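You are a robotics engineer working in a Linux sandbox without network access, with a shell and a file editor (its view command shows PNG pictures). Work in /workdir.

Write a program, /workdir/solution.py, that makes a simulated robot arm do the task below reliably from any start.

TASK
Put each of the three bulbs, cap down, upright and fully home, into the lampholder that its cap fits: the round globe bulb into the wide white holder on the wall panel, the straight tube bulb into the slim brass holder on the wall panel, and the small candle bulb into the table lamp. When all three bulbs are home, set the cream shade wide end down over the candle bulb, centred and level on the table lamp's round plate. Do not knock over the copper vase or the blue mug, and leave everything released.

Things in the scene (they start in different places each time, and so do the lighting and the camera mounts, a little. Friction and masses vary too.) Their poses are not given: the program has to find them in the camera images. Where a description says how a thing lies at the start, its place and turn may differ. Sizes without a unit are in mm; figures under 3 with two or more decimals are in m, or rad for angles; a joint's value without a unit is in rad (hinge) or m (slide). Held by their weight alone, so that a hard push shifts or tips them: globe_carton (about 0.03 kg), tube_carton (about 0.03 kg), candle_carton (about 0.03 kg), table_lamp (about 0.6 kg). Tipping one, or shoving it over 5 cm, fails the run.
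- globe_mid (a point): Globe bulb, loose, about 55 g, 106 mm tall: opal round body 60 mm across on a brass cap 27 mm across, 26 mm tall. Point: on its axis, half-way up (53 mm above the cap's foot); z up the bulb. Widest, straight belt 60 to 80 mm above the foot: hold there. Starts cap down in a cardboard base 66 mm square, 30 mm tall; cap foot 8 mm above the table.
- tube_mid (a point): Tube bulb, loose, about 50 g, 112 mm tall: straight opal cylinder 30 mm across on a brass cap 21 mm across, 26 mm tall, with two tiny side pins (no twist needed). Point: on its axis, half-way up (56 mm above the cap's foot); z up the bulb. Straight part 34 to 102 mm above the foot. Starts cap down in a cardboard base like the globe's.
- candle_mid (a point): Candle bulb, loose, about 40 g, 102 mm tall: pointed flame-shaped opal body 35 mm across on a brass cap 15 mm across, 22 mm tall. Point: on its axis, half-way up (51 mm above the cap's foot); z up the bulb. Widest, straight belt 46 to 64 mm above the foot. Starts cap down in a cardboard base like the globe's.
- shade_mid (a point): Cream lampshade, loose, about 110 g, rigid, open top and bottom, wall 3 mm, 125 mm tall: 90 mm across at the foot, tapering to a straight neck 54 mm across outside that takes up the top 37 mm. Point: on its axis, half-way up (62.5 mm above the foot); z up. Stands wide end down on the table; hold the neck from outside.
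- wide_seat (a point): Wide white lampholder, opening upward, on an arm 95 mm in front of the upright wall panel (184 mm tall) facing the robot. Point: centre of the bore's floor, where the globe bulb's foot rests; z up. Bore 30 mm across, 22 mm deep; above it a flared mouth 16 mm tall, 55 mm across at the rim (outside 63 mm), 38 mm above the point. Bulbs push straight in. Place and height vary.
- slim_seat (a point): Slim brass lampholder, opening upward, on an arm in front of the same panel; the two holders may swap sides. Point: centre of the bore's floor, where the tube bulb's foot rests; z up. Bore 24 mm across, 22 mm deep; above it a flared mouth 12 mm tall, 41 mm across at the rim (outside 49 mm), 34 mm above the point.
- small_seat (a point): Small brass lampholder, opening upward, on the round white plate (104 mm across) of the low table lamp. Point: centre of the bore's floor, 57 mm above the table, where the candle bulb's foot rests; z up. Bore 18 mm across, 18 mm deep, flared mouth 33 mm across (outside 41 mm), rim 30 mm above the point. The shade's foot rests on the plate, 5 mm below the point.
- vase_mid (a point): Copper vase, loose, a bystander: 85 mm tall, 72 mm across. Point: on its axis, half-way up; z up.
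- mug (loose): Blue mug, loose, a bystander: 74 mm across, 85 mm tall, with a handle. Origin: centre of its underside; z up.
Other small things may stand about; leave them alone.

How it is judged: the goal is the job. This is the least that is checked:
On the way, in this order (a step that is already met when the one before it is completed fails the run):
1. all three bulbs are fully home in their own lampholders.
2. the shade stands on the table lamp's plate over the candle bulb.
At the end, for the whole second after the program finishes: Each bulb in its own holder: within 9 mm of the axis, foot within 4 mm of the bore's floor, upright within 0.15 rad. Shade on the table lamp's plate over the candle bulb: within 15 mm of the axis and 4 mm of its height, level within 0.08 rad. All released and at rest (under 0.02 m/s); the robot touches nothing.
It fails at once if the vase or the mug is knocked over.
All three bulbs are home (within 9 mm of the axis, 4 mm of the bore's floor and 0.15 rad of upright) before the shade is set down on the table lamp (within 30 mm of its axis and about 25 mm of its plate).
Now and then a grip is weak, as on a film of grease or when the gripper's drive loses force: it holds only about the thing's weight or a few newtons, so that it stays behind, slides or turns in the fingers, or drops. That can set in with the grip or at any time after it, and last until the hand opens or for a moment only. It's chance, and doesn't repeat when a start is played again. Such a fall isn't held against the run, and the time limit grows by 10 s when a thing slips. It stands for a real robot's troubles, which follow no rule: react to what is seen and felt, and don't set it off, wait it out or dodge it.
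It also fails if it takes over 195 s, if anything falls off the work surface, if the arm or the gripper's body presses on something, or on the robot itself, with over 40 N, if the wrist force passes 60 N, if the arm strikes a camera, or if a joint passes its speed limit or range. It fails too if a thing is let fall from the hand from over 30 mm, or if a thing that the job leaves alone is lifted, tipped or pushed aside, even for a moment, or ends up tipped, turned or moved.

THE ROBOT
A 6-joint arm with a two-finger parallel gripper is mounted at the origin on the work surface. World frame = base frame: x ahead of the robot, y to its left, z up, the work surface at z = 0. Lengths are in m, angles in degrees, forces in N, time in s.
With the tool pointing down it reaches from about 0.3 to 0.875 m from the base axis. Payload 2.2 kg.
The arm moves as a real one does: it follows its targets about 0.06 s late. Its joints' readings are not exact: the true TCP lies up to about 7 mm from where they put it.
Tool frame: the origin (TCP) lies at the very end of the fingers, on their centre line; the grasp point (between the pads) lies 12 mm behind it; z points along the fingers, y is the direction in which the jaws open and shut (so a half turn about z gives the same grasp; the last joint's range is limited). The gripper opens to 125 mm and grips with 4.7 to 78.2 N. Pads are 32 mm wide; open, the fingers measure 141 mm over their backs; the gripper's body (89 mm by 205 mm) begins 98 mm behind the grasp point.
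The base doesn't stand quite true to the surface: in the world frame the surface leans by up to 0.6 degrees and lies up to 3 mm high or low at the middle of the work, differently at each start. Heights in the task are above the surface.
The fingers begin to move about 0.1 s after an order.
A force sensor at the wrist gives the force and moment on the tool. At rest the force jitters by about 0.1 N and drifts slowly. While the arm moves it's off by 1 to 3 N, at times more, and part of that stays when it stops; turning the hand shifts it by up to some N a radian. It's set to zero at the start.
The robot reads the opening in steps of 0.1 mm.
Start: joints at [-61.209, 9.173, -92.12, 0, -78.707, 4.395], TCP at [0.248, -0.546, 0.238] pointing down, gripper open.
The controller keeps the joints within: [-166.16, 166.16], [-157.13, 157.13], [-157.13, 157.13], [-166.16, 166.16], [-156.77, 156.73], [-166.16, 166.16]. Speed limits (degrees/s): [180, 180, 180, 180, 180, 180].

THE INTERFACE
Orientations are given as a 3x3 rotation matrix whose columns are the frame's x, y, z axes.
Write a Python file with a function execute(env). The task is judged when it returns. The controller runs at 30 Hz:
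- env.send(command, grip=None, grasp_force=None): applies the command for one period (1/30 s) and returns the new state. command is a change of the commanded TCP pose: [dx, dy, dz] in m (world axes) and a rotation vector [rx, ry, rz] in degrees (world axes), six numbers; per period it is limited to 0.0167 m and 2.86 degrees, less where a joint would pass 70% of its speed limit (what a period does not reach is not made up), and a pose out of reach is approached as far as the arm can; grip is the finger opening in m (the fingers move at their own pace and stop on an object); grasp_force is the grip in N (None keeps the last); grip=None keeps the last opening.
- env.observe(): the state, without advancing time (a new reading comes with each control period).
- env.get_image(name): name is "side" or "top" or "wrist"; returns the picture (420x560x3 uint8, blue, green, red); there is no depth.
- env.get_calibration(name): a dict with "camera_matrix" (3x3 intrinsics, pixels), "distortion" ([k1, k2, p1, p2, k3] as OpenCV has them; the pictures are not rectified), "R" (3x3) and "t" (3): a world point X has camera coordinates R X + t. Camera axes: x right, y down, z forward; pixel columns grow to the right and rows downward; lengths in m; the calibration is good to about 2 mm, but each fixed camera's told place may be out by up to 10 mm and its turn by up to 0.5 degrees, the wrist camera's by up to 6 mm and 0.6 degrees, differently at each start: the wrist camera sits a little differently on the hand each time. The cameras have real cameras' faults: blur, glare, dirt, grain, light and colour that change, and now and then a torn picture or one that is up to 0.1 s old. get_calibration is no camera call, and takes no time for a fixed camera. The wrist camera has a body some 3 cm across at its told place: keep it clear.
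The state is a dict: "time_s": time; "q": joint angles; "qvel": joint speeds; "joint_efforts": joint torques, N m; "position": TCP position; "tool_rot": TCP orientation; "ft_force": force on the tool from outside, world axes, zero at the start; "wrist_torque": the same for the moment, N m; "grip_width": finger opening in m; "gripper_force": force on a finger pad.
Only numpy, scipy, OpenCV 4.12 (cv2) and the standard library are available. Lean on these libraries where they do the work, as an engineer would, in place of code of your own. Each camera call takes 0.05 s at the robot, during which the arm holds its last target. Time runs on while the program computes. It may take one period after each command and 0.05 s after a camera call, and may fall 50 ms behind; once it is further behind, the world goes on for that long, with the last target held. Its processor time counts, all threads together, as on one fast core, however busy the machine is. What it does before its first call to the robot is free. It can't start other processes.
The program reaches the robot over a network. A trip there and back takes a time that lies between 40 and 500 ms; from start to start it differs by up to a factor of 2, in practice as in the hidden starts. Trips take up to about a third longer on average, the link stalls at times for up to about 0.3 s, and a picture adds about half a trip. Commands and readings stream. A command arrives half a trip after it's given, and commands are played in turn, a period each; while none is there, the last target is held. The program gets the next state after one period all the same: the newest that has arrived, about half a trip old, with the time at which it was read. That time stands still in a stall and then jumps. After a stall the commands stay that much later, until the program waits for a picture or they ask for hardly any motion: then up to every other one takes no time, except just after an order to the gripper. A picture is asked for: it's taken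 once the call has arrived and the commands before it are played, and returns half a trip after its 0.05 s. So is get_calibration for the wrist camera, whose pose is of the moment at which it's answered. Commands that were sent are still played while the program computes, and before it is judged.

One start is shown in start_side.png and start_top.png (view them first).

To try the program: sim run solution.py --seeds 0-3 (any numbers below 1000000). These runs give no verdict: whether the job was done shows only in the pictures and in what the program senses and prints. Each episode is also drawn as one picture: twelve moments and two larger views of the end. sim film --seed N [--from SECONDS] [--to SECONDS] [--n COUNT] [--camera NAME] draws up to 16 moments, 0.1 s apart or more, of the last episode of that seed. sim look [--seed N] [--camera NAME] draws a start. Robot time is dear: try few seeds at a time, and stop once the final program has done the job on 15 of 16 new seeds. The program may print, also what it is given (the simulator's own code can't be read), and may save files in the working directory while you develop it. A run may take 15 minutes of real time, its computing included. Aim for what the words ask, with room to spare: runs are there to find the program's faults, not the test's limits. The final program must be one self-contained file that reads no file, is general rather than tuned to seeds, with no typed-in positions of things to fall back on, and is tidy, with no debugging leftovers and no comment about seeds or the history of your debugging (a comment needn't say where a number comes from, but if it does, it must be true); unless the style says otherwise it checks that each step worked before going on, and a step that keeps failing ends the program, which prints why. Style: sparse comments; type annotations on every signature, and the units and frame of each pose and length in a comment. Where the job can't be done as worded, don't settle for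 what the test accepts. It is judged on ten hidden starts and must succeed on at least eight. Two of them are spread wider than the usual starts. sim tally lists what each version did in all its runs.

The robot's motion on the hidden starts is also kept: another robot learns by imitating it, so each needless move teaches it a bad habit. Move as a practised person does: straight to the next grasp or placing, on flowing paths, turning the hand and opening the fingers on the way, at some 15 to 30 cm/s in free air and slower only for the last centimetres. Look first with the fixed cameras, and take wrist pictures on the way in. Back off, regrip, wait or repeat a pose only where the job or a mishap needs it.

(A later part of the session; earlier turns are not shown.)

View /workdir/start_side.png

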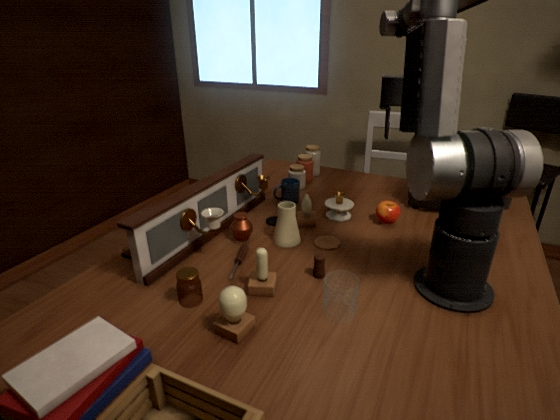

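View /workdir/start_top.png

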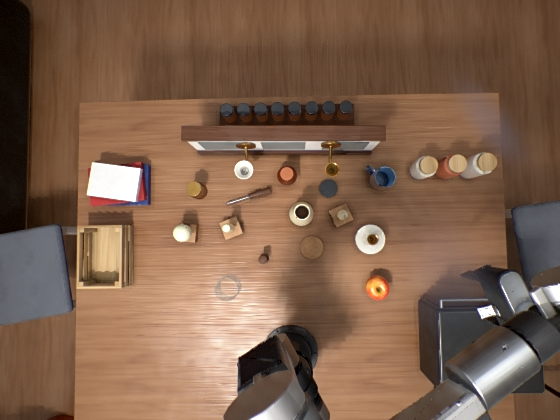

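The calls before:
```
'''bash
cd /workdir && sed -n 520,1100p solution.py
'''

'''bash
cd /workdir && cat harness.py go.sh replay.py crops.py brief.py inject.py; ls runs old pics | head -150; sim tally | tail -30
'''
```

```text
        self.slots: dict[Any, Array] = {}
        self.confirmed: set[str] = set()  # seen from close by
        self.info, self.pull = np.zeros((0, 0)), np.zeros(0)
        self.declare("table", np.zeros(3), np.array([0.004, 0.007, 0.007]))

    def declare(self, name: Any, mean: Array, spread: Array) -> None:
        self.slots[name] = len(self.pull) + np.arange(len(mean))
        self.info = block_diag(self.info, np.diag(spread ** -2.0))
        self.pull = np.append(self.pull, mean / spread ** 2)
        self.mean = np.linalg.solve(self.info, self.pull)

    def observe(self, terms: dict[Any, Array], values: Array) -> None:
        index, rows = np.concatenate([self.slots[name] for name in terms]), np.hstack(list(terms.values()))
        self.info[np.ix_(index, index)] += rows.T @ rows
        self.pull[index] += rows.T @ values
        self.mean = np.linalg.solve(self.info, self.pull)

    def table(self, place: Array) -> float:
        """The table's height under a place (m, world)."""
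        return float(self.mean[self.slots["table"]] @ [1.0, place[0] - 0.5, place[1]])

    def add_thing(self, name: str, foot: Array) -> None:
        """Starts afresh on a thing that stands near foot (m, world)."""
        self.declare(name, foot, np.array([0.015, 0.015, 0.012]))
        self.confirmed.discard(name)
        rest = SHAPES[name].rest
        if rest is not None:
            plane = np.array([[1.0, foot[0] - 0.5, foot[1]]])
            self.observe({name: UP[None] / 0.001, "table": -plane / 0.001}, np.array([rest / 0.001]))

    def add_view(self, view: View, shift: float, turn: float) -> None:
        """Takes in a picture whose camera may be out by shift (m) and turn (rad)."""
        self.declare(view, np.zeros(6), np.repeat([shift, turn], 3))

    def add_fit(self, name: str, view: View, fit: Fit) -> None:
        shift, turn, glow = np.split(fit.rows, [3, 6], axis=1)
        blur = 0.6 * view.glow * view.scale(fit.foot)
        self.declare("misfit", np.zeros(5), np.array([blur, blur, blur, 0.05, view.glow]))
        terms = {name: shift, view: np.c_[shift, turn - shift @ skew(fit.foot - view.eye)],
                 "misfit": np.c_[shift, turn[:, 2], glow]}
        self.observe(terms, fit.misses + shift @ fit.foot)
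        if view.scale(fit.foot) < CLOSE:
            self.confirmed.add(name)

    def foot(self, name: str) -> Array:
        """A thing's foot (m, world)."""
        return self.mean[self.slots[name]]

    def axes(self, name: str) -> Array:
        """A thing's axes (world)."""
        return panel_axes(self.foot("wide"), self.foot("slim")) if name in BORES else UPRIGHT

    def seen_from(self, name: str, view: View) -> tuple[Array, Array]:
        """Where a thing's foot lies going by this picture's pose, and the deviations of that (m, world)."""
        rows = np.zeros((3, len(self.pull)))
        rows[:, self.slots[name]] = np.eye(3)
        rows[:, self.slots[view]] = np.c_[np.eye(3), -skew(self.foot(name) - view.eye)]
        return rows @ self.mean, np.sqrt(np.diag(rows @ np.linalg.solve(self.info, rows.T)))

    def fit(self, name: str, view: View, shape: Shape) -> Fit:
        """Fits a shape where the named thing is expected in a picture."""
        foot, spread = self.seen_from(name, view)
        if not view.shows(shape, foot, self.axes(name)):
            return Fit(0.0, foot, UPRIGHT)
        reach = min(0.007 + 3 * (np.abs(view.rot[:2]) @ spread).max(), 0.032)
        spread, sight = np.append(spread + 0.002, [1e-4, 1e-4, 0.03]), unit(foot + shape.middle * UP - view.eye)
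        depths = (0.0, -0.008, 0.008, -0.016, 0.016) if name in BORES and view.scale(foot) < CLOSE else (0.0,)
        return max((fit_thing([view], shape, foot + depth * sight, self.axes(name), reach, spread) for depth in depths),
                   key=by_score)

    def measure(self, name: str, view: View, least: float) -> bool:
        """Takes in a thing's fit if it scores at least that much, and no less than its twin's shape."""
        fit = self.fit(name, view, SHAPES[name])
        if fit.score < least or (name in TWIN and self.fit(name, view, SHAPES[TWIN[name]]).score > fit.score + 0.1):
            return False
        self.add_fit(name, view, fit)
        return True


# ---------------------------------------------------------------- the robot

RATE = 30.0  # Hz
CRUISE, APPROACH, ENTER, CREEP = 0.28, 0.16, 0.05, 0.013  # m/s
ACCELERATION = 0.8  # m/s^2
TURN_RATE = 1.3  # rad/s
PAD_DEPTH = 0.012  # m from the grasp point to the TCP
UPRIGHT_HAND = np.zeros(2)
SHOULDER, SIDESTEP, UPPER_ARM, FOREARM, HAND = 0.3388, 0.0459, 0.4041, 0.5443, 0.3927  # m, fitted to the readings


def hand(attitude: Array) -> Array:
    """Tool axes (world) for an attitude (rad): the heading of the camera's side, and the fingers' tilt towards it."""
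    return leaning(attitude[0], -attitude[1]) @ np.diag([1.0, -1.0, -1.0])


def joint_margin(tcp: Array, attitude: Array) -> float:
    """How far (rad) a TCP pose (m, world) keeps the arm from its joints' limits and from a straight wrist."""
    rot = hand(attitude)
    wrist = tcp - HAND * rot[:, 2]
    radius = np.hypot(*wrist[:2])
    if radius < 0.26:
        return -1.0
    out, up = np.sqrt(radius ** 2 - SIDESTEP ** 2), wrist[2] - SHOULDER
    span = np.hypot(out, up)
    if span > 0.97 * (UPPER_ARM + FOREARM):
        return -1.0
    pitch = np.arctan2(out, up) + np.arccos((FOREARM ** 2 + span ** 2 - UPPER_ARM ** 2) / (2 * FOREARM * span))
    forearm = leaning(np.arctan2(wrist[1], wrist[0]) + np.arcsin(SIDESTEP / radius), pitch)
    q4, bend, q6 = Rotation.from_matrix(forearm.T @ rot * [-1, -1, 1]).as_euler("ZYZ")
    return float(min(2.4 - abs(q4), 2.75 - abs(q6), bend - 0.45, 2.3 - bend))


def box(xs: tuple[float, float], ys: tuple[float, float], zs: tuple[float, float]) -> Array:
    """Points about 2 cm apart that fill a box with those bounds (m, any frame)."""
    ticks = [np.linspace(low, high, 2 + int((high - low) / 0.025)) for low, high in (xs, ys, zs)]
    return np.stack(np.meshgrid(*ticks), -1).reshape(-1, 3)


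# m, tool frame: the gripper's body, the wrist camera and the wrist.
HAND_BODY = np.vstack([box((-0.0445, 0.0445), (-0.1025, 0.1025), (-0.2, -0.11)),
                       box((0.045, 0.088), (-0.022, 0.022), (-0.23, -0.185)),
                       box((-0.06, 0.06), (-0.06, 0.06), (-0.42, -0.25))])


def rounded(points: list[Array], speeds: list[float], radius: float) -> tuple[Array, Array]:
    """A polyline (m, world) densely sampled with its corners rounded over radius (m), and its speed limits (m/s)."""
    path, limits = [points[0][None]], [np.array(speeds[:1])]
    for k in range(1, len(points)):
        a, b, c = points[k - 1], points[k], points[min(k + 1, len(points) - 1)]
        cut = min(radius, 0.5 * np.linalg.norm(b - a), 0.5 * np.linalg.norm(c - b))
        entry, leave = b + cut * unit(a - b), b + cut * unit(c - b)
        line = np.linspace(path[-1][-1], entry, 4 + int(np.linalg.norm(entry - path[-1][-1]) / 0.001))[1:]
        t = np.linspace(0, 1, 3 + int(cut / 0.0005))[1:, None]
        path += [line, (1 - t) ** 2 * entry + 2 * t * (1 - t) * b + t ** 2 * leave]
        limits += [np.full(len(line), speeds[k - 1]),
                   np.where(t[:, 0] < 0.5, speeds[k - 1], speeds[min(k, len(speeds) - 1)])]
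    dense, limit = np.vstack(path), np.concatenate(limits)
    keep = np.append(True, np.linalg.norm(np.diff(dense, axis=0), axis=1) > 1e-6)
    return dense[keep], limit[keep]


def timed(path: Array, limit: Array) -> tuple[Array, Array]:
    """One position per period along a path (m, world) with speed limits (m/s), from rest to rest,
    and the share of the way done."""
    steps = np.diff(path, axis=0)
    lengths = np.linalg.norm(steps, axis=1)
    bend = np.linalg.norm(np.diff(unit(steps), axis=0), axis=1) / lengths[1:]
    squared = np.minimum(limit ** 2, np.r_[0, 1.5 * ACCELERATION / (bend + 1e-6), 0])
    run = np.append(0, np.cumsum(lengths))
    gain = 2 * ACCELERATION * run
    squared = np.minimum(np.minimum.accumulate(squared - gain) + gain,
                         np.minimum.accumulate((squared + gain)[::-1])[::-1] - gain)
    speed = np.sqrt(np.maximum(squared, 1e-10))
    clock = np.append(0, np.cumsum(2 * lengths / (speed[1:] + speed[:-1])))
    done = np.interp(np.arange(-3, clock[-1] * RATE + 4) / RATE, clock, run)
    done = np.convolve(done, np.full(4, 0.25), "valid")[1:]
    return np.stack([np.interp(done, run, axis) for axis in path.T], 1), done / run[-1]


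class Arm:
    """Keeps the newest state and the commanded TCP position (m, world), axes, attitude (rad) and opening (m)."""

    def __init__(self, env: Any) -> None:
        self.env, self.state = env, env.observe()
        self.position, self.rot = self.state["position"].copy(), self.state["tool_rot"].copy()
        self.attitude = np.array([np.arctan2(self.rot[1, 0], self.rot[0, 0]), 0.0])
        self.opening = float(self.state["grip_width"])

    def step(self, position: Array, rot: Array) -> None:
        """Commands a TCP pose (m, world) for one period."""
        turn = Rotation.from_matrix(rot @ self.rot.T).as_rotvec(degrees=True)
        self.state = self.env.send(np.append(position - self.position, turn), self.opening, GRIP_FORCE)
        self.position, self.rot = position, rot

    def hold(self, seconds: float) -> None:
        for _ in range(round(seconds * RATE)):
            self.step(self.position, self.rot)

    def grip(self, opening: float, seconds: float) -> None:
        """Moves the fingers evenly to an opening (m)."""
        for self.opening in np.linspace(self.opening, opening, round(seconds * RATE) + 1)[1:].tolist():
            self.step(self.position, self.rot)

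    def follow(self, points: list[Array], speeds: list[float], attitude: Array | None = None,
               opening: float | None = None, during: tuple[float, float] = (0.0, 1.0),
               stop: Callable[[dict], bool] | None = None, radius: float = 0.04) -> bool:
        """Moves the TCP through points (m, world) at speeds (m/s), rounding corners over radius (m), and takes up
        an attitude (rad) and an opening (m) during that share of the way. False if stop ended the move."""
        path, limit = rounded([self.position] + points, speeds, radius)
        if len(path) < 3:
            return True
        first = np.append(self.attitude, self.opening)
        change = np.append(self.attitude if attitude is None else attitude, opening or self.opening) - first
        askew = Rotation.from_matrix(self.rot @ hand(self.attitude).T).as_rotvec()
        turn = np.hypot(change[0], 1.7 * change[1]) + np.linalg.norm(askew)
        length = np.linalg.norm(np.diff(path, axis=0), axis=1).sum() * (during[1] - during[0])
        positions, done = timed(path, np.minimum(limit, TURN_RATE * length / (1.5 * turn + 1e-9)))
        share = np.clip((done - during[0]) / (during[1] - during[0]), 0, 1)
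        plan = np.c_[positions, share * share * (3 - 2 * share)]
        index, pace, stopped, last = -1.0, 1.0, False, len(plan) - 1
        while index < last and pace > 0:
            index = min(index + pace, last)
            here, ahead = plan[int(index)], plan[min(int(index) + 1, last)] - plan[int(index)]
            *position, now = here + index % 1 * ahead
            self.attitude, self.opening = first[:2] + now * change[:2], float(first[2] + now * change[2])
            self.step(np.array(position), turned((1 - now) * askew) @ hand(self.attitude))
            stopped = stopped or (stop is not None and stop(self.state))
            if stopped:
                pace -= 1.5 * ACCELERATION / RATE ** 2 / (np.linalg.norm(ahead[:3]) + 1e-9)
        return not stopped

    def picture(self) -> Array:
        """A wrist picture with the arm at rest; the pose read is then taken to be the pose commanded."""
        self.hold(0.1)
        image = self.env.get_image("wrist")
        self.state = self.env.observe()
        if np.abs(self.state["qvel"]).max() < 2.0:
            self.position, self.rot = self.state["position"].copy(), self.state["tool_rot"].copy()
        return image


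def rectified(image: Array, lens: dict) -> Array:
    return cv2.undistort(image, lens["camera_matrix"], lens["distortion"])


# The ends of a finger's edges as the wrist camera sees them: m, tool frame, y from the pad's face.
FINGER_EDGES = np.array([((-0.011, 0.0, -0.0012), (0.011, 0.0, -0.0012)), ((-0.016, 0.0, -0.04), (-0.016, 0.0, -0.004)),
                         ((0.0154, 0.0065, -0.004), (0.0154, 0.0103, -0.07))])
FINGER = np.array([[x, y, z] for x in (-0.016, 0.016) for y, z in ((0, 0), (0.007, 0), (0, -0.1), (0.013, -0.1))])
PALM = box((-0.05, 0.0185), (-0.1, 0.1), (-0.111, -0.11))  # m, tool frame: what the gripper's body hides
MOUNT_SPREAD = np.repeat([0.0035, 0.006], 3)  # m and rad


class WristCamera:
    """The wrist camera's mount (m, tool frame), corrected by where it sees the fingers."""

    def __init__(self, arm: Arm) -> None:
        self.arm, self.lens = arm, arm.env.get_calibration("wrist")
        state = arm.env.observe()
        self.rot = self.lens["R"] @ state["tool_rot"]
        self.eye = state["tool_rot"].T @ (-self.lens["R"].T @ self.lens["t"] - state["position"])
        self.info, self.pull = np.diag(np.append(MOUNT_SPREAD, 0.5) ** -2.0), np.zeros(7)

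    def look(self, empty: bool) -> View:
        """A picture in the tool frame, blind where the hand is; an empty hand also serves to correct the mount."""
        view = View(rectified(self.arm.picture(), self.lens), self.lens["camera_matrix"], self.rot, self.eye, 2.0, 0.5)
        aside = np.array([0.0, self.arm.state["grip_width"] / 2, 0.0])
        if empty:
            self.calibrate(view, aside)
        error = np.linalg.solve(self.info, self.pull)
        back = turned(-error[3:6])
        view = view.moved(-back @ error[:3], back)
        view.blind = [view.hull(points) for points in (FINGER + aside, (FINGER + aside) * [1, -1, 1], PALM)]
        return view

    def calibrate(self, view: View, aside: Array) -> None:
        """Fits the fingers, whose pads' faces lie at plus and minus aside (m, tool frame)."""
        def contour(_: View, origin: Array, rot: Array) -> Outline:
            sides = np.repeat([-1, 1], len(FINGER_EDGES))[:, None]
            ends = origin + np.vstack([(FINGER_EDGES + aside) * [1, side, 1] for side in (-1, 1)]) @ rot.T
            points = np.linspace(ends[:, 0], ends[:, 1], 14, axis=1).reshape(-1, 3)
            normals = sides * unit(view.project(ends[:, 1]) - view.project(ends[:, 0]))[:, ::-1] * [1, -1]
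            return Outline(points, np.repeat(normals, 14, axis=0), np.full(len(points), DARK), np.ones(len(points)))

        origin, shifts = np.zeros(3), pixel_grid(15)
        shift = shifts[np.argmax(match(view, contour(view, origin, UPRIGHT), shifts))]
        fit = fit_edges([view], contour, origin, UPRIGHT, MOUNT_SPREAD, view.scale(-0.025 * UP) * shift @ view.rot[:2])
        if fit.score > 0.3:
< truncated lines 269-331 >
...d and width < self.width - 0.002:
            self.slipped = True
            return True
        return self.empty(state) or self.mistaken()


class Job:
    def __init__(self, env: Any) -> None:
        self.arm = Arm(env)
        self.fixed = [self.fixed_view(name, say) for name, say in (("top", 1.0), ("side", 0.7))]
        self.camera, self.scene = WristCamera(self.arm), Scene()
        self.home: dict[str, Array] = {}  # feet: m, world
        self.astray: dict[str, Array] = {}  # where each was last had: m, world
        self.held: Grasp | None = None
        found = find_holders(self.fixed)
        self.front = min(fit.foot[0] for fit in found.values()) - 0.03  # m, world x
        found = find_standing(self.fixed, list(SHAPES), self.front, []) | found
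        for view in self.fixed:
            self.scene.add_view(view, 0.006, 0.005)
        for name, fit in found.items():
            self.scene.add_thing(name, fit.foot)
        for name, view in itertools.product(found, self.fixed):
            self.scene.measure(name, view, 0.38)

    def fixed_view(self, name: str, say: float) -> View:
        lens = self.arm.env.get_calibration(name)
        image = rectified(self.arm.env.get_image(name), lens)
        return View(image, lens["camera_matrix"], lens["R"], -lens["R"].T @ lens["t"], say, 1.5)

    def untouched(self) -> list[str]:
        moved = [*self.home, *self.astray, *(LOADS[name].holder for name in self.home), self.held and self.held.name]
        return [name for name in SHAPES if name not in moved]

    def standing(self) -> dict[str, Array]:
        """The feet (m, world) of the loads that stand in known places."""
        return {name: self.scene.foot(name) for name in self.untouched() if name in LOADS} | self.home

    # ---- getting about

    def obstacles(self, but: str = "") -> tuple[Array, Array]:
        """The tall things as columns: their top centres (m, world) and radii (m)."""
        wide, slim = self.scene.foot("wide"), self.scene.foot("slim")
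        back, along, _ = panel_axes(wide, slim).T
        panel = (wide + slim) / 2 * [1, 1, 0] + 0.112 * back + 0.188 * UP
        columns = [(panel + s * along, 0.03) for s in np.arange(-0.4, 0.41, 0.025)]
        columns += [(wide + 0.038 * UP, 0.032), (slim + 0.034 * UP, 0.025), (self.scene.foot("lamp") - 0.005 * UP, 0.052)]
        columns += [(foot + LOADS[name].height * UP, min(LOADS[name].radius, 0.038))
                    for name, foot in self.standing().items() if name != but]
        return np.array([top for top, _ in columns]), np.array([radius for _, radius in columns])

    def clearance(self, name: str, tcp: Array, attitude: Array, opening: float) -> float:
        """The room (m) round the hand at a TCP pose (m, world; rad) and opening (m), the named load aside.
        The thin fingers can nudge a loose neighbour, so their overlaps count for less."""
        finger = box((-0.016, 0.016), (opening / 2, opening / 2 + 0.009), (-0.1, 0.0))
        points = tcp + np.vstack([HAND_BODY, finger, finger * [1, -1, 1]]) @ hand(attitude).T
        tops, radii = self.obstacles(name)
        room = np.maximum(cdist(points[:, :2], tops[:, :2]) - radii, points[:, 2:] - tops[:, 2]).min(axis=1)
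        body, fingers = room[:len(HAND_BODY)].min(), room[len(HAND_BODY):].min()
        above_clutter = points[:len(HAND_BODY), 2].min() - self.scene.table(tcp) - CLUTTER + 0.008
        return float(min(body, above_clutter, max(fingers, 0.3 * fingers)))

    def route(self, goal: Array, hang: float, radius: float) -> list[Array]:
        """Waypoints in an arc over things to goal or above it (m, world), for fingers and a load that reach
        hang (m) below the TCP and radius (m) round it."""
        line = np.linspace(self.arm.position, goal, 41)
        tops, radii = self.obstacles()
        gaps = cdist(line[:, :2], tops[:, :2]) - radii
        need = np.max([np.where(gaps < radius + 0.012, tops[:, 2] + hang, 0).max(axis=1),
                       np.where(gaps < 0.11, tops[:, 2] - 0.11, 0).max(axis=1),
                       [self.scene.table(point) + CLUTTER + hang for point in line]], axis=0)
        line[:, 2] = np.maximum(line[:, 2], need + MARGIN)
        arc = [0]
        while arc[-1] < len(line) - 1:
            k = arc[-1]
            rise = (line[k + 1:, 2] - line[k, 2]) / np.arange(1, len(line) - k)
            arc.append(k + 1 + int(np.nonzero(rise >= rise.max() - 3e-4)[0][-1]))
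        return list(line[arc if line[0, 2] > self.arm.position[2] + 0.002 else arc[1:]])

    def travel(self, goal: Array, attitude: Array, opening: float | None = None) -> bool:
        """Goes in an arc to goal or above it (m, world), taking up an attitude (rad) and an opening (m) once clear.
        False if the load's grasp changed on the way."""
        arm, held = self.arm, self.held
        hang, radius = 0.0, arm.opening / 2 + 0.012
        if held:
            load = LOADS[held.name]
            hang, radius = np.linalg.norm(held.foot) + 0.03 * held.slipped, max(load.radius, load.width / 2 + 0.012)
            if abs(held.tilt - arm.attitude[1]) > 0.2:
                hang, radius = hang + 0.02, hang + 0.02
        elif opening:
            radius = max(radius, opening / 2 + 0.012)
        points = self.route(goal, hang, radius)
        steps = np.diff([arm.position] + points, axis=0)
        rise = steps[0, 2] if np.hypot(*steps[0, :2]) < 1e-6 else 0.0
        clear = np.clip(0.8 * rise / (np.linalg.norm(steps, axis=1).sum() + 1e-6), 0.0, 0.8)
        return arm.follow(points, [CRUISE] * len(points), attitude, opening, (clear, 1.0), held and held.changed)

    # ---- looking

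    def look(self, but: str = "") -> View:
        """A wrist picture (world frame); the load in the hand and the untouched things but one are measured in it."""
        view = self.camera.look(self.held is None)
        if self.held and not self.held.empty(self.arm.state):
            self.check_grasp(view)
        view = view.moved(self.arm.state["position"], self.arm.state["tool_rot"])
        self.scene.add_view(view, 0.0012, 0.003)
        for name in self.untouched():
            if name != but:
                self.scene.measure(name, view, 0.5)
        return view

    def check_grasp(self, view: View) -> None:
        """Sees, in a picture in the tool frame, whether the load has slid or turned in the fingers."""
        held = self.held
        shape, reach = SHAPES[held.name], LOADS[held.name].grasp
        shape = replace(shape, parts=tuple(replace(p, look=SHADED) if p.look == PALE else p for p in shape.parts))

        def contour(_: View, centre: Array, axes: Array) -> Outline:
            return outline_of(view, shape, centre - reach * axes[:, 2], axes, 64)

        rot = hand(np.array([0.0, held.tilt])).T
        centre = held.foot + reach * rot[:, 2]
        firm, loose = np.array([[1.2, 0.8, 1.5, 5, 10, 1], [5, 0.8, 5, 5, 60, 1]]) / 1000
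        fit = fit_edges([view], contour, centre, rot, firm)
        if fit.score < 0.6 or held.slipped or not held.exact:
            shifts, trials = np.c_[np.zeros(25), np.arange(-12, 13)], []
            for turn, slide in itertools.product(np.radians(np.arange(-42, 43, 7)), np.arange(-0.007, 0.05, 0.007)):
                axes = turned([0.0, turn, 0.0]) @ rot
                place = centre - slide * axes[:, 2]
                scores = match(view, view.visible(outline_of(view, shape, place - reach * axes[:, 2], axes, 32)), shifts)
                place = place + view.scale(place) * shifts[np.argmax(scores)] @ view.rot[:2]
                trials.append(Fit(scores.max() - 0.25 * abs(turn) - 2 * abs(slide), place, axes))
            trials = sorted(trials, key=by_score)[-4:] + [fit]
            moved = max((fit_edges([view], contour, t.foot, t.rot, loose) for t in trials), key=by_score)
            if moved.score > max(CLEARLY, fit.score + (0.15 if held.exact and not held.slipped else 0.0)):
                fit = moved
                held.foot = (fit.foot - reach * fit.rot[:, 2]) * [1, 0, 1]
                held.tilt, held.exact = float(np.arctan2(fit.rot[0, 2], -fit.rot[2, 2])), False
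        view.blind.append(silhouette(view, shape, fit.foot - reach * fit.rot[:, 2], fit.rot))

    def lookouts(self, near: Array) -> list[Array]:
        """TCP positions from which the wrist camera overlooks the table, the nearest to near first (m, world)."""
        spots = [np.array([x, y, 0.33]) for x in (self.front - 0.2, self.front - 0.05) for y in (-0.3, 0.0, 0.3)]
        order = [np.array([np.clip(near[0] - 0.01, 0.38, self.front), np.clip(near[1], -0.4, 0.4), 0.33])]
        while spots:
            nearest = spots.pop(int(np.argmin([spacing(spot, order[-1]) for spot in spots])))
            if spacing(nearest, order[0]) > 0.12:
                order.append(nearest)
        return order

    def survey_again(self, name: str) -> None:
        """Searches with the wrist camera for an untouched thing that is not where the fixed cameras put it."""
        others = [self.scene.foot(n) for n in SHAPES if n not in (name, TWIN.get(name)) and n in self.untouched()]
        others += list(self.home.values())
        for spot in self.lookouts(self.scene.foot(name)):
            if not self.travel(spot, UPRIGHT_HAND):
                return
            view = self.look(name)
            if self.scene.measure(name, view, SEEN + 0.07):
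                return
            views = [view.halved()]
            found = (holder_candidates(views, name, others) if name in BORES
                     else candidates(views, SHAPES[name], SEARCH_X[SEARCH_X < self.front], others))
            if name in TWIN and TWIN[name] in self.untouched():
                found = [fit for fit in found if spacing(fit.foot, self.scene.foot(TWIN[name])) > APART]
            if found and found[0].score > CLEARLY:
                self.scene.add_thing(name, found[0].foot)
                self.scene.measure(name, view, CLEARLY)
                return
        raise Failure(f"the {name} is nowhere to be seen")

    def seat(self, name: str) -> Array:
        """Where a load's foot belongs (m, world)."""
        return self.scene.foot(LOADS[name].holder) + LOADS[name].seat * UP

    def is_home(self, name: str, fit: Fit) -> bool:
        off = fit.foot + SHAPES[name].middle * (fit.rot[:, 2] - UP) - self.seat(name)
        tilt, slack = (0.07, 0.011) if name == "shade" else (0.2, 0.014)
        return lean_of(fit.rot) < tilt and np.hypot(*off[:2]) < slack and abs(off[2]) < 0.012

    def track_down(self, name: str) -> Fit:
        """Finds a load that was dropped, left behind or let go in doubt, and ends with the hand above it."""
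        load, near = LOADS[name], self.astray[name]
        anchors = [self.scene.foot(name), self.seat(name)]
        for anchor in anchors:
            if spacing(anchor, near) < 0.04:
                self.travel(anchor + (load.height + 0.035) * UP, UPRIGHT_HAND, load.width + GAP)
                fit = find_leaning(self.look(), name, anchor)
                if (fit.score > SEEN and self.is_home(name, fit)) or (fit.score > SEEN + 0.07 and lean_of(fit.rot) < 0.2):
                    return fit
        for spot in self.lookouts(near):
            self.travel(spot, UPRIGHT_HAND, 0.125)
            view = self.look()
            others = [silhouette(view, SHAPES[n], foot) for n, foot in self.standing().items()]
            others += [view.hull(surface(SHAPES[n].parts[0], self.scene.foot(n), UPRIGHT)) for n in ("lamp", *BORES)]
            fit = max([find_fallen(view, name, self.scene.table(spot), others)]
                      + [find_leaning(view, name, anchor) for anchor in anchors], key=by_score)
            if fit.score > SEEN and self.is_home(name, fit):
                return fit
            if fit.score < CLEARLY:
                continue
            shape = loose_shape(name) if lean_of(fit.rot) > 1.1 else SHAPES[name]
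            middle = fit.foot + shape.middle * fit.rot[:, 2]
            heading = self.plan_grasp(name, fit)[1][0]
            self.travel(middle + 0.11 * UP, np.array([heading, 0.0]), load.width + GAP)
            close = self.look()
            fit = fit_thing([close], shape, fit.foot, fit.rot, 0.025, LOOSE_SPREAD)
            both = fit_thing([close, view], shape, fit.foot, fit.rot, 0.003, LOOSE_SPREAD)
            if fit.score > SEEN + 0.1:
                return both if both.score > fit.score - 0.2 else fit
        raise Failure(f"the {name} fell and is nowhere to be seen")

    # ---- picking up

    def plan_grasp(self, name: str, fit: Fit) -> tuple[Array, Array, float]:
        """The TCP (m, world) and attitude (rad) to take a load at that pose with, and the hand's tilt (rad) that
        then holds it upright."""
        load, lean, axis = LOADS[name], lean_of(fit.rot), fit.rot[:, 2]
        if lean < 0.12:
            options = [(heading, 0.0, 0.0) for heading in np.radians([0, 20, -20, 45, -45, 70, -70, 90, -90, 120, -120])]
        else:
            azimuth = np.arctan2(axis[1], axis[0])
            options = [(heading, side * tilt, side * (tilt - lean))
                       for tilt in np.linspace(min(lean, 0.75), np.clip(lean - 1.57, -0.3, 0), 9) for side in (-1, 1)
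                       for heading in azimuth + (side + 1) * np.pi / 2 + 2 * np.pi * np.arange(-1, 2)
                       if abs(heading - np.arctan2(fit.foot[1], fit.foot[0])) < np.pi]
        plans = []
        for depth, (heading, tilt, upright) in itertools.product((PAD_DEPTH, 0.005), options):
            attitude = np.array([heading, tilt])
            fingers = hand(attitude)[:, 2]
            centre = fit.foot + load.grasp * axis
            floor = self.scene.table(centre) + 0.003 + 0.016 * abs(np.sin(tilt))
            tcp = centre + fingers * np.clip((centre[2] - floor) / -fingers[2], 0.004, depth)
            if min(joint_margin(tcp, attitude), joint_margin(tcp + 0.15 * UP, attitude * [1, 0])) > 0:
                room = self.clearance(name, tcp, attitude, load.width + 0.6 * GAP)
                plans.append((min(room, 0.008), (tcp, attitude, upright)))
        rooms = [room for room, _ in plans]
        if max(rooms, default=-1) < -0.008:
            raise Failure(f"there is no room to take hold of the {name}")
        return plans[int(np.argmax(rooms))][1]

    def swap_twins(self) -> None:
        """The tube and the candle were taken for each other."""
        tube, candle = self.scene.foot("tube"), self.scene.foot("candle")
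        self.scene.add_thing("tube", candle)
        self.scene.add_thing("candle", tube)

    def sight(self, name: str) -> tuple[str, Fit] | None:
        """Goes over an untouched load and measures it: its name, which may prove to be its twin's, and its pose."""
        load, foot = LOADS[name], self.scene.foot(name)
        heading = self.plan_grasp(name, Fit(1.0, foot, UPRIGHT))[1][0]
        self.travel(foot + (load.height + 0.035) * UP, np.array([heading, 0.0]), load.width + GAP)
```

```text


import pickle, time as _t, traceback
LOG = dict(notes=[], ticks=[], pics=[], cal={})
class Rec:
    def __init__(s, env): s.env = env; s.P = np.zeros(3)
    def send(s, c, g=None, f=None):
        st = s.env.send(c, g, f); s.P = s.P + np.asarray(c)[:3]; LOG['ticks'].append((s.P, g, st)); return st
    def observe(s): return s.env.observe()
    def get_image(s, n):
        im = s.env.get_image(n); LOG['pics'].append((n, im, s.env.observe(), len(LOG['ticks']))); return im
    def get_calibration(s, n):
        c = s.env.get_calibration(n); LOG['cal'][n] = (c, s.env.observe()); return c
def fs(x):
    if isinstance(x, Fit): return '%s lean %.1f az %.0f score %.2f' % ((x.foot * 1000).round(1), np.degrees(lean_of(x.rot)), np.degrees(np.arctan2(x.rot[1,2],x.rot[0,2])), x.score)
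    return str(x)
def note(tag, x, pts=None):
    t = LOG['ticks'][-1][2]['time_s'] if LOG['ticks'] else 0
    LOG['notes'].append((t, len(LOG['ticks']), len(LOG['pics']) - 1, tag, fs(x), pts))
def after(cls, name):
    def deco(f):
        g = getattr(cls, name) if cls else globals()[name]
        def w(*a, **k):
            r = g(*a, **k); f(r, *a, **k); return r
        setattr(cls, name, w) if cls else globals().__setitem__(name, w)
    return deco
def pts_of(view, shape, fit): return view.project(view.visible(outline_of(view, shape, fit.foot, fit.rot, 40)).points)
@after(Scene, 'add_fit')
def _(r, s, name, view, fit):
    if view.say == 2: note('also ' + name, fit, pts_of(view, SHAPES[name], fit))
@after(Job, '__init__')
def _(r, s, env): note('survey', {n: (s.scene.foot(n)*1000).round().tolist() for n in SHAPES})
@after(Job, 'check_grasp')
def _(r, s, view): note('held', (s.held.name, (s.held.foot*1000).round(1), round(np.degrees(s.held.tilt),1), s.held.exact, s.held.slipped, s.held.width), view.blind[-1][:,0])
@after(Job, 'sight')
def _(r, s, name): note('sight ' + name, r and (r[0], fs(r[1])))
@after(Job, 'track_down')
def _(r, s, name): note('tracked ' + name, r)
@after(Job, 'survey_again')
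def _(r, s, name): note('resurvey ' + name, s.scene.foot(name))
@after(None, 'find_fallen')
def _(r, view, name, *a): note('fallen', r, pts_of(view, loose_shape(name), r) if r.score else None)
@after(None, 'find_leaning')
def _(r, view, name, *a): note('leaning', r, pts_of(view, SHAPES[name], r) if r.score else None)
@after(Job, 'take')
def _(r, s, name, fit): note('take ' + name, (s.held and ((s.held.foot*1000).round(1), round(np.degrees(s.held.tilt))), np.degrees(s.arm.attitude).round()))
_T = Touch.__init__
def _ti(s, *a): _T(s, *a); LOG['_t'] = s
Touch.__init__ = _ti
_low = Job.lower
def _lower(s, seat):
    h = s.held; home = h.tcp(seat, s.arm.attitude[0]); k = len(LOG['ticks']); r = _low(s, seat); t = LOG['_t']
    T = [x[2] for x in LOG['ticks'][k:]]; pre = [x for x in T if t.height and t.height + .0015 < x['position'][2] < t.height + .012]
    lat = (np.mean([x['wrist_torque'][:2] for x in pre], 0) - T[0]['wrist_torque'][:2]).round(2) if pre else None
    note('LOWER ' + h.name, 'seat %s contact %s lat %s att %s -> %s home %s' % ((seat*1000).round(1), t.height and round((t.height - home[2])*1000, 1), lat, np.degrees(s.arm.attitude).round(), r, h.name in s.home)); return r
Job.lower = _lower
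_execute = execute
def execute(env):
    try: _execute(Rec(env))
    finally:
        LOG.pop('_t', None)
        n = '%08d' % (abs(LOG['cal']['top'][0]['t'].sum()) * 1e7 % 1e8)
        pickle.dump(LOG, open('runs/r_%s.pkl' % n, 'wb')); print('ID', n)
#!/bin/bash
# usage: go.sh seeds [extra harness]
cd /workdir; mkdir -p runs; cat solution.py harness.py $2 > dev.py
sim run dev.py --seeds $1 > last.log; cat last.log
python3 - <<'P'
import re,os
for blk in re.split(r'(?m)^(?=seed \d+: )',open('last.log').read()):
    m=re.match(r'seed (\d+): ',blk); i=re.search(r'ID (\d+)',blk)
    if m and i: os.rename(f'runs/r_{i[1]}.pkl',f'runs/s{m[1]}.pkl')
P
import sys,pickle,numpy as np
np.set_printoptions(precision=4,suppress=True,linewidth=160)
src=open('solution.py').read()+open('harness.py').read()
import types
def replay(path,patch=None):
    M=types.ModuleType('dev'); sys.modules['dev']=M; exec(compile(patch(src) if patch else src,'dev','exec'),M.__dict__)
    L=pickle.load(open(path,'rb'))
    class End(Exception): pass
    class Env:
        k=0; i=0; st=L['ticks'][0][2]; idle=0
        def observe(e): return e.st
        def get_image(e,n):
            if e.k>=len(L['pics']): raise End
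            p=L['pics'][e.k]; e.k+=1; e.st=p[2]; e.i=p[3]; return p[1]
        def get_calibration(e,n):
            if n=='wrist': e.st=L['cal'][n][1]
            return L['cal'][n][0]
        def send(e,*a):
            lim=L['pics'][e.k][3] if e.k<len(L['pics']) else len(L['ticks'])
            if e.i<lim: e.st=L['ticks'][e.i][2]; e.i+=1
            return e.st
    try: M._execute(M.Rec(Env()))
    except End: print('end of log')
    return M
if __name__=='__main__':
    for s in sys.argv[1:]:
        M=replay(f'runs/s{s}.pkl'); pickle.dump({k:v for k,v in M.LOG.items() if k!='_t'},open('runs/sR.pkl','wb'))
        for t,k,p,tag,x,pts in M.LOG['notes']:
            if not tag.startswith(('also','take')): print('%.1f'%t,tag,x)
from common import *
import sys
tag=sys.argv[1]; out=[]
for s in sys.argv[2:]:
    L=pickle.load(open(s if '/' in s else f'runs/s{s}.pkl','rb')); c=L['cal']['wrist'][0]
    for t,k,p,tg,x,pts in L['notes']:
        if tg==tag and pts is not None and 180<pts[:,0].mean()<380:
            im=cv2.undistort(L['pics'][p][1],c['camera_matrix'],c['distortion']); m=((pts.max(0)+pts.min(0))/2)
            z=cv2.resize(cv2.getRectSubPix(im,(130,190),tuple(map(float,m))),None,fx=3,fy=3,interpolation=cv2.INTER_CUBIC)
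            for q in pts: cv2.circle(z,tuple(((q-m+[65,95])*3-.5).round().astype(int)),1,(255,0,0),-1)
            cv2.putText(z,f'{s} {x[-5:]}',(5,18),0,.6,(0,255,0),2); out.append(z)
out+=[out[0]*0]*(-len(out)%4)
cv2.imwrite('m2.png',np.vstack([np.hstack(out[i:i+4]) for i in range(0,len(out),4)]))
from common import *
import sys
for s in sys.argv[1:]:
    L=pickle.load(open(f'runs/s{s}.pkl','rb')); print('== seed',s)
    for t,k,p,tag,x,pts in L['notes']:
        if tag.startswith('sight'): print('  %.1f'%t,tag,x[-12:-2] if x!='None' else x,end=' |')
        elif tag=='held':
            if 'True, False' not in x: print('  HELD',x)
        elif tag.startswith('LOWER'): print(' ',x[x.index('contact'):])
        elif not tag.startswith(('also','take','survey')): print('  %.1f'%t,tag,x)
    T=[x for x in L['ticks']]; weak=[x[2]['time_s'] for a,x in zip(T,T[3:]) if .5<x[2]['gripper_force']<7 and .5<a[2]['gripper_force']<7]
    if weak: print('  WEAK FORCE',weak[0],weak[-1])


import json
PLAN = json.load(open('plan.json'))
_send = Rec.send
_carry = Job.carry
INJ = dict(job=None, n=0, done=set(), src=None)
def _c(s):
    INJ['job'] = s; INJ['src'] = s.arm.position.copy(); return _carry(s)
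Job.carry = _c
def _s(s, c, g=None, f=None):
    j = INJ['job']
    if j and j.held and j.held.name in PLAN and j.held.name not in INJ['done']:
        d, ticks = PLAN[j.held.name]
        if np.linalg.norm(j.arm.position - INJ['src']) > d:
            INJ['done'].add(j.held.name); INJ['n'] = ticks; INJ['w'] = LOADS[j.held.name].width + 0.004; note('INJECT', j.held.name)
    if INJ['n'] > 0: INJ['n'] -= 1; g = INJ['w']
    return _send(s, c, g, f)
Rec.send = _s
old:
drop3.pkl
drop3b.pkl
n11.pkl
n32.pkl
n33.pkl
n34.pkl
n35.pkl
n36.pkl
n37.pkl
n38.pkl
n39.pkl
s0.pkl
s1.pkl
s2.pkl
s3.pkl

pics:
film_37_3.png
film_38_3.png
film_41_0.png
film_41_1.png
film_41_2.png
film_42_2.png
film_43_11.png
film_44_3.png
film_45_3.png
film_46_3.png
film_54_32.png
film_54_33.png
film_54_34.png
film_54_35.png
film_54_36.png
film_54_37.png
film_54_38.png
film_54_39.png
look_1.png
look_2.png
look_3.png
look_4.png

runs:
s0.pkl
s1.pkl
s11.pkl
s2.pkl
s3.pkl
s32.pkl
s33.pkl
s34.pkl
s35.pkl
s36.pkl
s37.pkl
s38.pkl
s39.pkl
sR.pkl
version 1, probe.py: 4 runs, on seeds 0-3; peak wrist force 1 N, highest fall 0 mm, largest shift of a thing to be left alone 0 mm
version 2, probe.py: 32 runs, on seeds 0-31; peak wrist force 1 N, highest fall 0 mm, largest shift of a thing to be left alone 0 mm
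version 3, probe2.py: 1 runs, on seeds 3; peak wrist force 4 N, highest fall 0 mm, largest shift of a thing to be left alone 0 mm
version 4, dev.py: 1 runs, on seeds 3; peak wrist force 18 N, highest fall 0 mm, largest shift of a thing to be left alone 2 mm
version 5, dev.py: 3 runs, on seeds 0-2; peak wrist force 27 N, highest fall 0 mm, largest shift of a thing to be left alone 13 mm
version 6, dev.py: 2 runs, on seeds 2,11; peak wrist force 22 N, highest fall 0 mm, largest shift of a thing to be left alone 2 mm
version 7, dev.py: 1 runs, on seeds 3; peak wrist force 20 N, highest fall 130 mm, largest shift of a thing to be left alone 117 mm
version 8, dev.py: 1 runs, on seeds 3; peak wrist force 17 N, highest fall 128 mm, largest shift of a thing to be left alone 112 mm
version 9, dev.py: 1 runs, on seeds 3; peak wrist force 18 N, highest fall 122 mm, largest shift of a thing to be left alone 112 mm
version 10, dev.py: 8 runs, on seeds 32-39; peak wrist force 23 N, highest fall 0 mm, largest shift of a thing to be left alone 4 mm
The program as it stands hasn't run.
```

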